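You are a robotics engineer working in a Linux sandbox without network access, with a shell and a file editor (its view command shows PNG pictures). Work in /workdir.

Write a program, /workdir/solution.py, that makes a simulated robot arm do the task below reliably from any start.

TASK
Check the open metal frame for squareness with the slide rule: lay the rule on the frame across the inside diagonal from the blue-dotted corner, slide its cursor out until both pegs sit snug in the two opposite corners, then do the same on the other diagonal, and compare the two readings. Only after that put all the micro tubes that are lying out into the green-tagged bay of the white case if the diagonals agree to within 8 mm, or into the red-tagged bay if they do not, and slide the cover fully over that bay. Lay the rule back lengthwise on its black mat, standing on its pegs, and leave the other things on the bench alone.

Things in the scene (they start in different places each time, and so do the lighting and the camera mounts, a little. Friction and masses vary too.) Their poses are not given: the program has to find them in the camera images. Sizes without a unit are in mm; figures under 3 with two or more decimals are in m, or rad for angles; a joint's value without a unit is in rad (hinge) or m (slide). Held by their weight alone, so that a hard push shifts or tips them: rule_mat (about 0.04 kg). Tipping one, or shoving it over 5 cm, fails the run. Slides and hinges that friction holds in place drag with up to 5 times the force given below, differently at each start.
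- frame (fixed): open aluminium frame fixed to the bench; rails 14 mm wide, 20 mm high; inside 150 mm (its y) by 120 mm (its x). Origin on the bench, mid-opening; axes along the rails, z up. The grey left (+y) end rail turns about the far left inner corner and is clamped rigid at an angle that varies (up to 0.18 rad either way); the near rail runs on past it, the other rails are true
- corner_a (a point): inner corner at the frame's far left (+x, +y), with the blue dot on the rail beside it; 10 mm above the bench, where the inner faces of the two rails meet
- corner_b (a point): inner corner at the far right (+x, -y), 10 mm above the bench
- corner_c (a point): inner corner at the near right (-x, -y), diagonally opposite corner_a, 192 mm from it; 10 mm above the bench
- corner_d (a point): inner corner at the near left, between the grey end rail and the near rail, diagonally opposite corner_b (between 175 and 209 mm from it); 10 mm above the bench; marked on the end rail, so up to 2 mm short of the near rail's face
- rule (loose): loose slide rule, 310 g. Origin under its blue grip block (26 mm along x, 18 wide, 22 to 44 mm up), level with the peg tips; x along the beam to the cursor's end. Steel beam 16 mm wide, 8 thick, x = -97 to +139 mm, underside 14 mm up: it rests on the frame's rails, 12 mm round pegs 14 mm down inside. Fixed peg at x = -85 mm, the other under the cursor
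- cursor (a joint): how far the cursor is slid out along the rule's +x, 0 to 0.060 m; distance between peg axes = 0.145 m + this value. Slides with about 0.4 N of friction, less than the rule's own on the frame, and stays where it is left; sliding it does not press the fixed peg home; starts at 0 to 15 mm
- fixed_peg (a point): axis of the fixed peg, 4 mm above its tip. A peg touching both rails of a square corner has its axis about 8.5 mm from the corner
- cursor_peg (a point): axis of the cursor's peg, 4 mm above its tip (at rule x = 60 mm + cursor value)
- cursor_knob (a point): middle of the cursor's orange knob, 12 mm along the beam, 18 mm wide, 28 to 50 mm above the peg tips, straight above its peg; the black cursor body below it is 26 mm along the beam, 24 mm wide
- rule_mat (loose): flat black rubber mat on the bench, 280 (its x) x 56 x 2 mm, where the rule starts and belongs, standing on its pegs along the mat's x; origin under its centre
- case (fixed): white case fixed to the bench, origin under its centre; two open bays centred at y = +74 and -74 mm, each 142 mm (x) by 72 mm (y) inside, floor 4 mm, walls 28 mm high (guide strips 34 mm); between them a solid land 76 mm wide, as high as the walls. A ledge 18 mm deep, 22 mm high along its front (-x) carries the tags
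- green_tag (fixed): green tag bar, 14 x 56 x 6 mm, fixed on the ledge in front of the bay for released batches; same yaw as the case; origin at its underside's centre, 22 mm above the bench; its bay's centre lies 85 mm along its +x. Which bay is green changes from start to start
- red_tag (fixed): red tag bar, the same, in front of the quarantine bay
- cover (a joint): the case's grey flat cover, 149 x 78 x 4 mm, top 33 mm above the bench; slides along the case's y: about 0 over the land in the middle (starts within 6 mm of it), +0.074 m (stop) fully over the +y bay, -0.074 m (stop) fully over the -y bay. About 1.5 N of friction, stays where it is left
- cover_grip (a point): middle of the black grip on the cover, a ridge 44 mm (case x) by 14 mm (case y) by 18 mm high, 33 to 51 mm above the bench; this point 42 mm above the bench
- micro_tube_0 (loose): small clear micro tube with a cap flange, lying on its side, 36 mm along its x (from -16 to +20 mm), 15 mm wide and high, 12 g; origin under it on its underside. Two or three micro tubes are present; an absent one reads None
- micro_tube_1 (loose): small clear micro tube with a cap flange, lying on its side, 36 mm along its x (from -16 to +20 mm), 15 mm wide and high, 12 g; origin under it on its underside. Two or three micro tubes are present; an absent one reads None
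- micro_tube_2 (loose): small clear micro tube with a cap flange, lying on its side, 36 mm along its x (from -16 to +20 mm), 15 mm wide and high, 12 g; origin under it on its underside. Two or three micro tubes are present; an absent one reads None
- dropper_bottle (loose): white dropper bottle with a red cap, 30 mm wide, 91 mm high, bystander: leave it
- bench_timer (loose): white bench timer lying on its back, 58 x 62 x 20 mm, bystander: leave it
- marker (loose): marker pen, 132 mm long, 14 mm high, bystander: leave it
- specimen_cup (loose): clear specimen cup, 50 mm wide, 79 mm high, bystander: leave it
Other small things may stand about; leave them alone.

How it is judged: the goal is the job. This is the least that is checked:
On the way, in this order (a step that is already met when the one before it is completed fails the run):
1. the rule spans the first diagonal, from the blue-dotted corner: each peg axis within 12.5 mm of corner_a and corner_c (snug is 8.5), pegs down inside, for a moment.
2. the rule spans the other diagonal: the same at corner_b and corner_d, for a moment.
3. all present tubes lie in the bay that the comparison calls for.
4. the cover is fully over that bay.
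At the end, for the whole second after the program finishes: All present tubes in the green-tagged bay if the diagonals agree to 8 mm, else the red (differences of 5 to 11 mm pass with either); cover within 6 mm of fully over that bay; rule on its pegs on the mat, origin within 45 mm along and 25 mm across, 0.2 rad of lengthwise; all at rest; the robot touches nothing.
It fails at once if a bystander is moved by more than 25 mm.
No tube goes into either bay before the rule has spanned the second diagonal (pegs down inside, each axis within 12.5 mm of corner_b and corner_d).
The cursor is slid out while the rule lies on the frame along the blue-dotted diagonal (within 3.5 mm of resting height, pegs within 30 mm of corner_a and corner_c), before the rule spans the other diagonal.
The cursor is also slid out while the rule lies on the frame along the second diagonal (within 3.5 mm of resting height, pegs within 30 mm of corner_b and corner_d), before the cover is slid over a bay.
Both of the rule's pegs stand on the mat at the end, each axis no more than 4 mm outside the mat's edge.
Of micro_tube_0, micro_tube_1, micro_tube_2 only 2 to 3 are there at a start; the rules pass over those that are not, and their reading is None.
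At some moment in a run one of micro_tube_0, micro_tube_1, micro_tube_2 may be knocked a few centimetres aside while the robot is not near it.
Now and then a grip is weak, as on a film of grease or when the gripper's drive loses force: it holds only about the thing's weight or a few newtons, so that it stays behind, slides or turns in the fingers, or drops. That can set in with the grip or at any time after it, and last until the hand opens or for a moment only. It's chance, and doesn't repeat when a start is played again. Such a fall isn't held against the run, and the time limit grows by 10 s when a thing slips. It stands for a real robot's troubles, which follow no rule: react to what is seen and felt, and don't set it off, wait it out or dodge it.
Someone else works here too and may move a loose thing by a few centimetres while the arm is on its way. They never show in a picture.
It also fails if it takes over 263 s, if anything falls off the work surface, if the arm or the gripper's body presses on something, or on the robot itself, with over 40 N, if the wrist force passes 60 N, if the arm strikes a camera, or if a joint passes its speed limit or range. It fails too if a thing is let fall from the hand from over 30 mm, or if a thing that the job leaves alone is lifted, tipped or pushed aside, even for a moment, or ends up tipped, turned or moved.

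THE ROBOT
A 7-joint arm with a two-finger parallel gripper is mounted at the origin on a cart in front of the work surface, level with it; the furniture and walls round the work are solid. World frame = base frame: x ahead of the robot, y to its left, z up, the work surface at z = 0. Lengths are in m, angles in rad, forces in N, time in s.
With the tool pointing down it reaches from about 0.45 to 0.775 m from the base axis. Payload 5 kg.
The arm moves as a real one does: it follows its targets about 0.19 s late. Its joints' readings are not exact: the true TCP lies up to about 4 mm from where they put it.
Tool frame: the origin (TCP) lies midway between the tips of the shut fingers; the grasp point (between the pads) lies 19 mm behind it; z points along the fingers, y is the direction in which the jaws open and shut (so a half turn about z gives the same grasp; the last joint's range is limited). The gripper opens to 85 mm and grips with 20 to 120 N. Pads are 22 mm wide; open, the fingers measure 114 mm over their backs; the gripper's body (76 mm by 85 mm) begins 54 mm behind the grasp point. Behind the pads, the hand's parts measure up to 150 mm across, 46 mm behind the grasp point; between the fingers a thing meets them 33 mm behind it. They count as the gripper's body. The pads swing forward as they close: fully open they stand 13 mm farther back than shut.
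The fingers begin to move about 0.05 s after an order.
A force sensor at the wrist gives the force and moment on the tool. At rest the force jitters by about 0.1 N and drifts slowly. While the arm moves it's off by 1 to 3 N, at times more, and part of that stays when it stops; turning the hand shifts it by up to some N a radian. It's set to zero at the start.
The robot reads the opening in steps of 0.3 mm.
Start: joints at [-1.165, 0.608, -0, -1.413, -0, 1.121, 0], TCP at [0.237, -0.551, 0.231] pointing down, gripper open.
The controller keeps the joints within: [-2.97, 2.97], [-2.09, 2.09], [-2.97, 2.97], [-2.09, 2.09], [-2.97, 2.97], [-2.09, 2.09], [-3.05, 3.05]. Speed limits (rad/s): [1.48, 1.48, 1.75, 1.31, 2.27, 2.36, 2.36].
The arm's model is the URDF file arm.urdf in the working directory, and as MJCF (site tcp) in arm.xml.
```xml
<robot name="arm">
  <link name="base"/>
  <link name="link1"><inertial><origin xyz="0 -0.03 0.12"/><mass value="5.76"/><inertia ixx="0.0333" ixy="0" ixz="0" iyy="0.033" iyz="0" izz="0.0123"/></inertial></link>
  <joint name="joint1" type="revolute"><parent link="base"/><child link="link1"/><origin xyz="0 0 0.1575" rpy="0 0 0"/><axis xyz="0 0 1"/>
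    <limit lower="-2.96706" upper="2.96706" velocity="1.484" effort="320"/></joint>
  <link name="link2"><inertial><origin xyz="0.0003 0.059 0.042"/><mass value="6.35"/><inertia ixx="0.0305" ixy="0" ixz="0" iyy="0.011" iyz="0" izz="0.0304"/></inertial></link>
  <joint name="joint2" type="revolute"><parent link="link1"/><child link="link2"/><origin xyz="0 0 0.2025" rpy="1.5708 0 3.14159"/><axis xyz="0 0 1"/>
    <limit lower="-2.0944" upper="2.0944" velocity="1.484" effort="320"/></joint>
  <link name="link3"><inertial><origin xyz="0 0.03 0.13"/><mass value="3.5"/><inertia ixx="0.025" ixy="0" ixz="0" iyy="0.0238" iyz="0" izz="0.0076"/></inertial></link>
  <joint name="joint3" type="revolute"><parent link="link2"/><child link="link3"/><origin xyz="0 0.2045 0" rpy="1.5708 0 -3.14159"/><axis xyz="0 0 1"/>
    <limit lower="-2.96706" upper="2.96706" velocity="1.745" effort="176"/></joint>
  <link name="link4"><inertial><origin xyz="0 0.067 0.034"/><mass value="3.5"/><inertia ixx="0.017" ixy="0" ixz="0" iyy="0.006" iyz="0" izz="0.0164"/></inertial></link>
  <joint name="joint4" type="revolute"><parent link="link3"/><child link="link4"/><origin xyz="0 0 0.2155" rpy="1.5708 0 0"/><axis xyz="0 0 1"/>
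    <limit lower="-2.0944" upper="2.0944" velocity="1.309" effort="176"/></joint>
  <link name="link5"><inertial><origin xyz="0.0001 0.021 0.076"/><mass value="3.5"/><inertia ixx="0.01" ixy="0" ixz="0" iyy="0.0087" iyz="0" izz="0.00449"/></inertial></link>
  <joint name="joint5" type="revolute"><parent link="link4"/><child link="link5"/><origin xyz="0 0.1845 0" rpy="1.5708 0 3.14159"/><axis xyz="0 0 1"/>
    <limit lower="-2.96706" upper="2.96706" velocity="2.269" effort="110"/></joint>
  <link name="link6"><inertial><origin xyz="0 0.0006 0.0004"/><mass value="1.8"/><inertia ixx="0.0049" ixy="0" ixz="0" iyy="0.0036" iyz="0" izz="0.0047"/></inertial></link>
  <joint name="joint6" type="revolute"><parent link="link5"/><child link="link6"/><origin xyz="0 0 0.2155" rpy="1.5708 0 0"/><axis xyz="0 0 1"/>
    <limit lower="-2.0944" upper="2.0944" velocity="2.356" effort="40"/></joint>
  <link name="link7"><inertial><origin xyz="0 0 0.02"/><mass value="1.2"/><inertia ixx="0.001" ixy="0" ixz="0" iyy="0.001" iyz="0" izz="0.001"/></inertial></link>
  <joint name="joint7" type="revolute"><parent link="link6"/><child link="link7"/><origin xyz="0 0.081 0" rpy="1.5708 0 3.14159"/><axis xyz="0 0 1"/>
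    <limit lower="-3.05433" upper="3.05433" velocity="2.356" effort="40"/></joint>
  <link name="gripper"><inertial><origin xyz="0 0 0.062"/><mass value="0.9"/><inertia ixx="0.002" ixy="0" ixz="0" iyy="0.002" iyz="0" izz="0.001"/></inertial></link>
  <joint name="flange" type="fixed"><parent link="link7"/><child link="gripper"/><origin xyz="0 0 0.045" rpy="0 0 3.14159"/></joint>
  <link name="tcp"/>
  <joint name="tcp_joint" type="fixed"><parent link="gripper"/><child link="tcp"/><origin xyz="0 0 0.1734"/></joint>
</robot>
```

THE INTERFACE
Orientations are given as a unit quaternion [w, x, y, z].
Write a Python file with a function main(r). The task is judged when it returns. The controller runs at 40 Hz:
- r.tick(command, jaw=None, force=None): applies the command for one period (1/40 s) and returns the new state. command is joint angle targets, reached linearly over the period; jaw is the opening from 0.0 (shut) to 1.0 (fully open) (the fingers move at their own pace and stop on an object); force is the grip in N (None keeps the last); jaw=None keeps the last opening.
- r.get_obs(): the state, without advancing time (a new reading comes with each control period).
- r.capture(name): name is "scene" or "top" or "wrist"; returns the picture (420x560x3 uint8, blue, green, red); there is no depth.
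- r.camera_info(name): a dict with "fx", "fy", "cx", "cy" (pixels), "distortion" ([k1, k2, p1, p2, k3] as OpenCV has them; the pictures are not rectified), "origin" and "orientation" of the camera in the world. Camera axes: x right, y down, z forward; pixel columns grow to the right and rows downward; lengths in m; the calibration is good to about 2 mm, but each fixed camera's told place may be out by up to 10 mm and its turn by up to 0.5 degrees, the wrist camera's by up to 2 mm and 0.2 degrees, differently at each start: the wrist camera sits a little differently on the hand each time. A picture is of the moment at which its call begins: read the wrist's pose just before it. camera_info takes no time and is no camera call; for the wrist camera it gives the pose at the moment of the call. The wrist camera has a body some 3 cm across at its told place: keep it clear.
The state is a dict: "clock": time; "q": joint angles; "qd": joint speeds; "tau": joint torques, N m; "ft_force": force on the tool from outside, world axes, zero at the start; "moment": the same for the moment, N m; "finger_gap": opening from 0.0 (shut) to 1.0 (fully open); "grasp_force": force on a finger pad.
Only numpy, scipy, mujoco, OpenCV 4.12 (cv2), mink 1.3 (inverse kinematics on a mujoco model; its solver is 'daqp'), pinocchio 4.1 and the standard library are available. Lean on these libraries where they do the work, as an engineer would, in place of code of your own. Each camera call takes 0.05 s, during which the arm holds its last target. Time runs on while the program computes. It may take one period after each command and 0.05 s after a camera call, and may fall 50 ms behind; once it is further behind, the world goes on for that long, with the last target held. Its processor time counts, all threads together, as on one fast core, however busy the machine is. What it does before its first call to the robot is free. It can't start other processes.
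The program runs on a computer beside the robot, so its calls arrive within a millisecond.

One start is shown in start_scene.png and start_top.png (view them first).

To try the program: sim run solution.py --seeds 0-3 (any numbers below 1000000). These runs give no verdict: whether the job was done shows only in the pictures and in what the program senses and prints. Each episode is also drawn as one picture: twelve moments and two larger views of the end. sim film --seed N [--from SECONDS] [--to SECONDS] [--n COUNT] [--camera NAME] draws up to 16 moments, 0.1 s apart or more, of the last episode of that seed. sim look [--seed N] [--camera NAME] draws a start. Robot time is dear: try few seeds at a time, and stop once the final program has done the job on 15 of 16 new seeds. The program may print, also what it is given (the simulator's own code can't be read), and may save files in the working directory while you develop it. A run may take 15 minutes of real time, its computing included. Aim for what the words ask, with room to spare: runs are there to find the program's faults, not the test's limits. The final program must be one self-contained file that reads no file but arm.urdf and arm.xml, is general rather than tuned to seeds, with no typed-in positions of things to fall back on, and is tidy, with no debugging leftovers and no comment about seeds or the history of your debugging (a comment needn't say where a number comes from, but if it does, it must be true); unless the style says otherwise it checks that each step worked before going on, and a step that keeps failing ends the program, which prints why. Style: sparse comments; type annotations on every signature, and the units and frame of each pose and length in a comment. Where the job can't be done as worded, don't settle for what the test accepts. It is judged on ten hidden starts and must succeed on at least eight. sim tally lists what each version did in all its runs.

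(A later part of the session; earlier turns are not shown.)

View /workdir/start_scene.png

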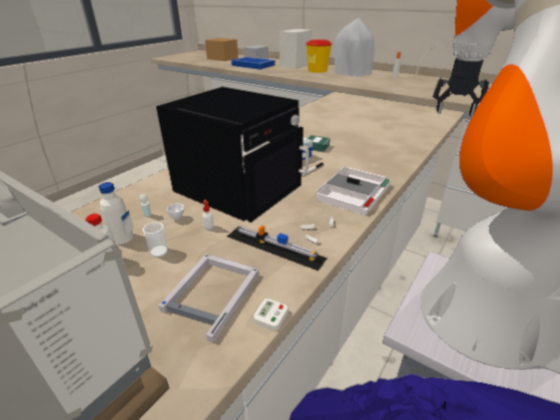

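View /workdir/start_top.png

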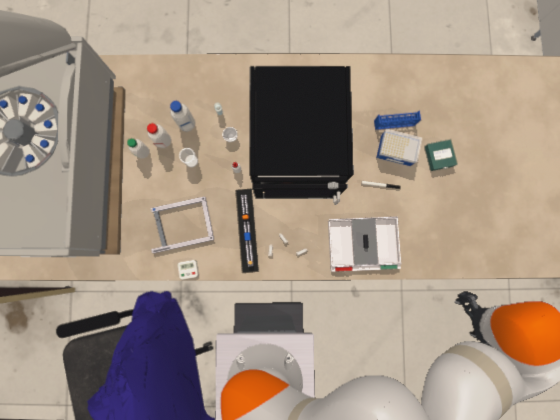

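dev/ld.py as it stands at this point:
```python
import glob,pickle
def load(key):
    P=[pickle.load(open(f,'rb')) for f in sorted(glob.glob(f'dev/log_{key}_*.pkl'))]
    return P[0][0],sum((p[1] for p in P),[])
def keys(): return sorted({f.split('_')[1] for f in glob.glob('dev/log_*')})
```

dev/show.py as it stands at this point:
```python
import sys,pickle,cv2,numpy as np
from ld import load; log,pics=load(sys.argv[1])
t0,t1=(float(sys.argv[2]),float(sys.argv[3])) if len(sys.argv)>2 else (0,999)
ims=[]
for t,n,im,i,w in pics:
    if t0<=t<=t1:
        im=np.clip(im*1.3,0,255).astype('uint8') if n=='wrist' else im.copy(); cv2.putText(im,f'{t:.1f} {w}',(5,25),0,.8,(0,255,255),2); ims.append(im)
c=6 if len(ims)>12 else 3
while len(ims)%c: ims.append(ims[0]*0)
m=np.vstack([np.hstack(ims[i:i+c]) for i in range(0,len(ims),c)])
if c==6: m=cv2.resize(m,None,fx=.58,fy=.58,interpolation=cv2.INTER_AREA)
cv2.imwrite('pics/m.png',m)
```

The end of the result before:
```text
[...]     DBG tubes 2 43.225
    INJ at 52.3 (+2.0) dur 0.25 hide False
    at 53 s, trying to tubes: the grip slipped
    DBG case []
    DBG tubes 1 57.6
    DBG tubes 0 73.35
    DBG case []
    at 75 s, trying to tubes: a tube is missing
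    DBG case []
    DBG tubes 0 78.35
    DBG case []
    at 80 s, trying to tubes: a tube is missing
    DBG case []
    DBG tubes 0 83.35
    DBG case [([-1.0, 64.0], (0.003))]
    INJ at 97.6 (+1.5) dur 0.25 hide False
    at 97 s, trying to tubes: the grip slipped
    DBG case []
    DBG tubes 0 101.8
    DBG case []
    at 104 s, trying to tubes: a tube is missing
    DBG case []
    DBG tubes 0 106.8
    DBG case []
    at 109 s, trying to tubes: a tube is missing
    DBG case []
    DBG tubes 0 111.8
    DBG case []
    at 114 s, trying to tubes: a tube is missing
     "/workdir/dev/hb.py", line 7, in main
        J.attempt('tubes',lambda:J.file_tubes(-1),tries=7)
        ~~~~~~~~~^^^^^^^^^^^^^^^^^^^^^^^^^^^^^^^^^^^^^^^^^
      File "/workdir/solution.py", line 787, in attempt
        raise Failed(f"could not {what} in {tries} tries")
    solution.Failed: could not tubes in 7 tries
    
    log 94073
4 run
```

```bash
cd /workdir; cat > dev/t13.py <<'E'
import sys,mujoco,numpy as np; sys.path[:0]=['.','dev']; from ld import *
np.set_printoptions(suppress=True,linewidth=200,precision=2)
m=mujoco.MjModel.from_xml_path('arm.xml'); d=mujoco.MjData(m)
def fk(q): d.qpos[:]=q; mujoco.mj_kinematics(m,d); return d.site_xpos[0].copy()*1000
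for k in ('08542','22401'):
  log,_=load(k)
  for l in log[-70::4]+log[-8:]: print(round(l[0],3),fk(l[1])[2].round(2),fk(l[2]),l[3],round(l[5]*85,1),round(l[6]))
E
python dev/t13.py; python dev/show.py 08542 62 78; cp pics/m.png pics/a.png;  python dev/show.py 94073 54 106; cp pics/m.png pics/b.png; python dev/show.py 56023 77 90;cp pics/m.png pics/c.png;  python dev/show.py 21434 112 192
```

View /workdir/pics/a.png

View /workdir/pics/b.png

View /workdir/pics/c.png

View /workdir/pics/m.png

```text
76.175 3.23 [ 482.93 -198.34    2.42] [-2.42  1.79 10.62] 49.9 5
76.275 2.47 [ 482.9  -198.32    2.55] [-1.09  1.11  1.92] 49.9 1
76.375 2.47 [ 482.93 -198.32    2.59] [-0.09  0.49 -0.07] 49.9 0
76.475 2.47 [ 482.95 -198.33    2.55] [-0.14  0.6   1.34] 49.9 1
76.575 2.67 [ 482.95 -198.34    2.54] [-0.13  0.61  1.56] 49.9 1
76.675 2.67 [ 482.93 -198.32    2.59] [ 0.08  0.65 -0.12] 49.9 0
76.775 2.67 [ 482.92 -198.31    2.64] [-0.07  0.5  -0.14] 49.9 0
76.875 3.66 [ 482.92 -198.31    2.67] [-0.    0.69 -0.06] 49.9 0
76.975 6.21 [ 482.9  -198.3     3.11] [-0.04  0.53 -0.44] 49.9 0
77.075 6.67 [ 482.9  -198.31    4.59] [ 0.33  0.5  -0.24] 49.9 0
77.175 6.67 [ 482.94 -198.33    5.83] [-0.13  0.62 -0.63] 49.9 0
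77.275 6.67 [ 482.94 -198.32    6.37] [ 0.15  0.42 -0.51] 47.5 0
77.375 6.67 [ 482.08 -200.84    6.97] [-28.22 -35.64  30.9 ] 36.0 19
77.475 6.67 [ 481.8  -201.51    7.15] [-27.06 -35.6   28.51] 34.6 19
77.575 6.67 [ 481.79 -201.53    7.17] [-26.97 -35.7   28.25] 34.6 19
77.675 6.92 [ 481.78 -201.53    7.17] [-26.9  -35.83  27.92] 34.6 19
77.775 9.61 [ 481.76 -201.55    7.28] [-26.43 -36.84  23.  ] 34.4 20
77.875 1.16 [ 481.53 -201.81    8.21] [-22.56 -47.85 -20.32] 33.0 25
77.725 7.79 [ 481.78 -201.54    7.18] [-26.74 -35.88  27.2 ] 34.6 19
77.75 8.56 [ 481.78 -201.54    7.22] [-26.64 -36.3   25.89] 34.6 20
77.775 9.61 [ 481.76 -201.55    7.28] [-26.43 -36.84  23.  ] 34.4 20
77.8 10.95 [ 481.74 -201.57    7.4 ] [-25.73 -38.37  17.97] 34.4 21
77.825 12.59 [ 481.7  -201.62    7.58] [-24.91 -40.14   9.68] 34.1 22
77.85 14.53 [ 481.63 -201.69    7.84] [-24.27 -43.13  -2.87] 33.5 23
77.875 1.16 [ 481.53 -201.81    8.21] [-22.56 -47.85 -20.32] 33.0 25
77.9 1.16 [ 481.38 -202.      8.66] [-20.77 -53.43 -43.29] 32.5 28
111.767 31.31 [ 448.94 -293.11   32.05] [-0.19  0.41 -0.26] 49.9 0
111.867 30.91 [ 448.94 -293.11   31.65] [-0.1   0.35 -0.21] 49.9 0
111.967 30.51 [ 448.94 -293.12   31.25] [-0.21  0.53 -0.19] 49.9 0
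112.067 31.84 [ 449.   -293.15   30.97] [-1.68  1.51  9.55] 49.9 5
112.167 31.07 [ 448.93 -293.11   31.19] [-0.19  0.66  0.03] 49.9 0
112.267 31.07 [ 448.95 -293.13   31.17] [0.02 0.45 0.12] 49.9 0
112.367 31.07 [ 448.97 -293.14   31.14] [-0.09  0.52  1.4 ] 49.9 1
112.467 32.06 [ 448.97 -293.14   31.14] [-0.    0.47  1.22] 49.9 1
112.567 34.61 [ 448.92 -293.11   31.53] [ 0.15  0.27 -0.29] 49.9 0
112.667 35.07 [ 448.92 -293.11   32.99] [-0.18  0.31 -0.27] 49.9 0
112.767 35.07 [ 448.95 -293.13   34.23] [-0.25  0.54 -0.35] 49.9 0
112.867 35.07 [ 448.95 -293.13   34.77] [-0.19  0.01 -0.07] 47.5 0
112.967 35.07 [ 451.27 -293.96   35.7 ] [36.49 -3.9   9.29] 33.3 18
113.067 35.07 [ 452.65 -294.01   36.17] [35.52 -3.12  4.21] 29.7 25
113.167 35.07 [ 452.65 -293.99   36.19] [35.38 -3.09  3.9 ] 29.7 25
113.267 35.4 [ 452.65 -293.99   36.19] [35.44 -3.12  3.64] 29.7 25
113.367 38.78 [ 452.62 -293.96   36.33] [36.44 -2.92 -1.58] 29.7 25
113.467 37.09 [ 452.39 -293.58   37.5 ] [ 43.91  -2.88 -38.96] 29.7 29
113.317 36.53 [ 452.64 -293.98   36.21] [35.6  -3.1   2.86] 29.7 25
113.342 37.51 [ 452.63 -293.98   36.25] [35.97 -3.12  1.32] 29.7 25
113.367 38.78 [ 452.62 -293.96   36.33] [36.44 -2.92 -1.58] 29.7 25
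113.392 40.33 [ 452.6  -293.92   36.48] [37.58 -3.08 -6.76] 29.7 25
113.417 42.14 [ 452.56 -293.84   36.71] [ 39.16  -2.84 -14.07] 29.7 26
113.442 44.15 [ 452.49 -293.74   37.05] [ 41.31  -2.97 -24.79] 29.7 27
113.467 37.09 [ 452.39 -293.58   37.5 ] [ 43.91  -2.88 -38.96] 29.7 29
113.492 29.95 [ 452.27 -293.36   38.07] [ 47.22  -0.93 -51.74] 29.5 30
```

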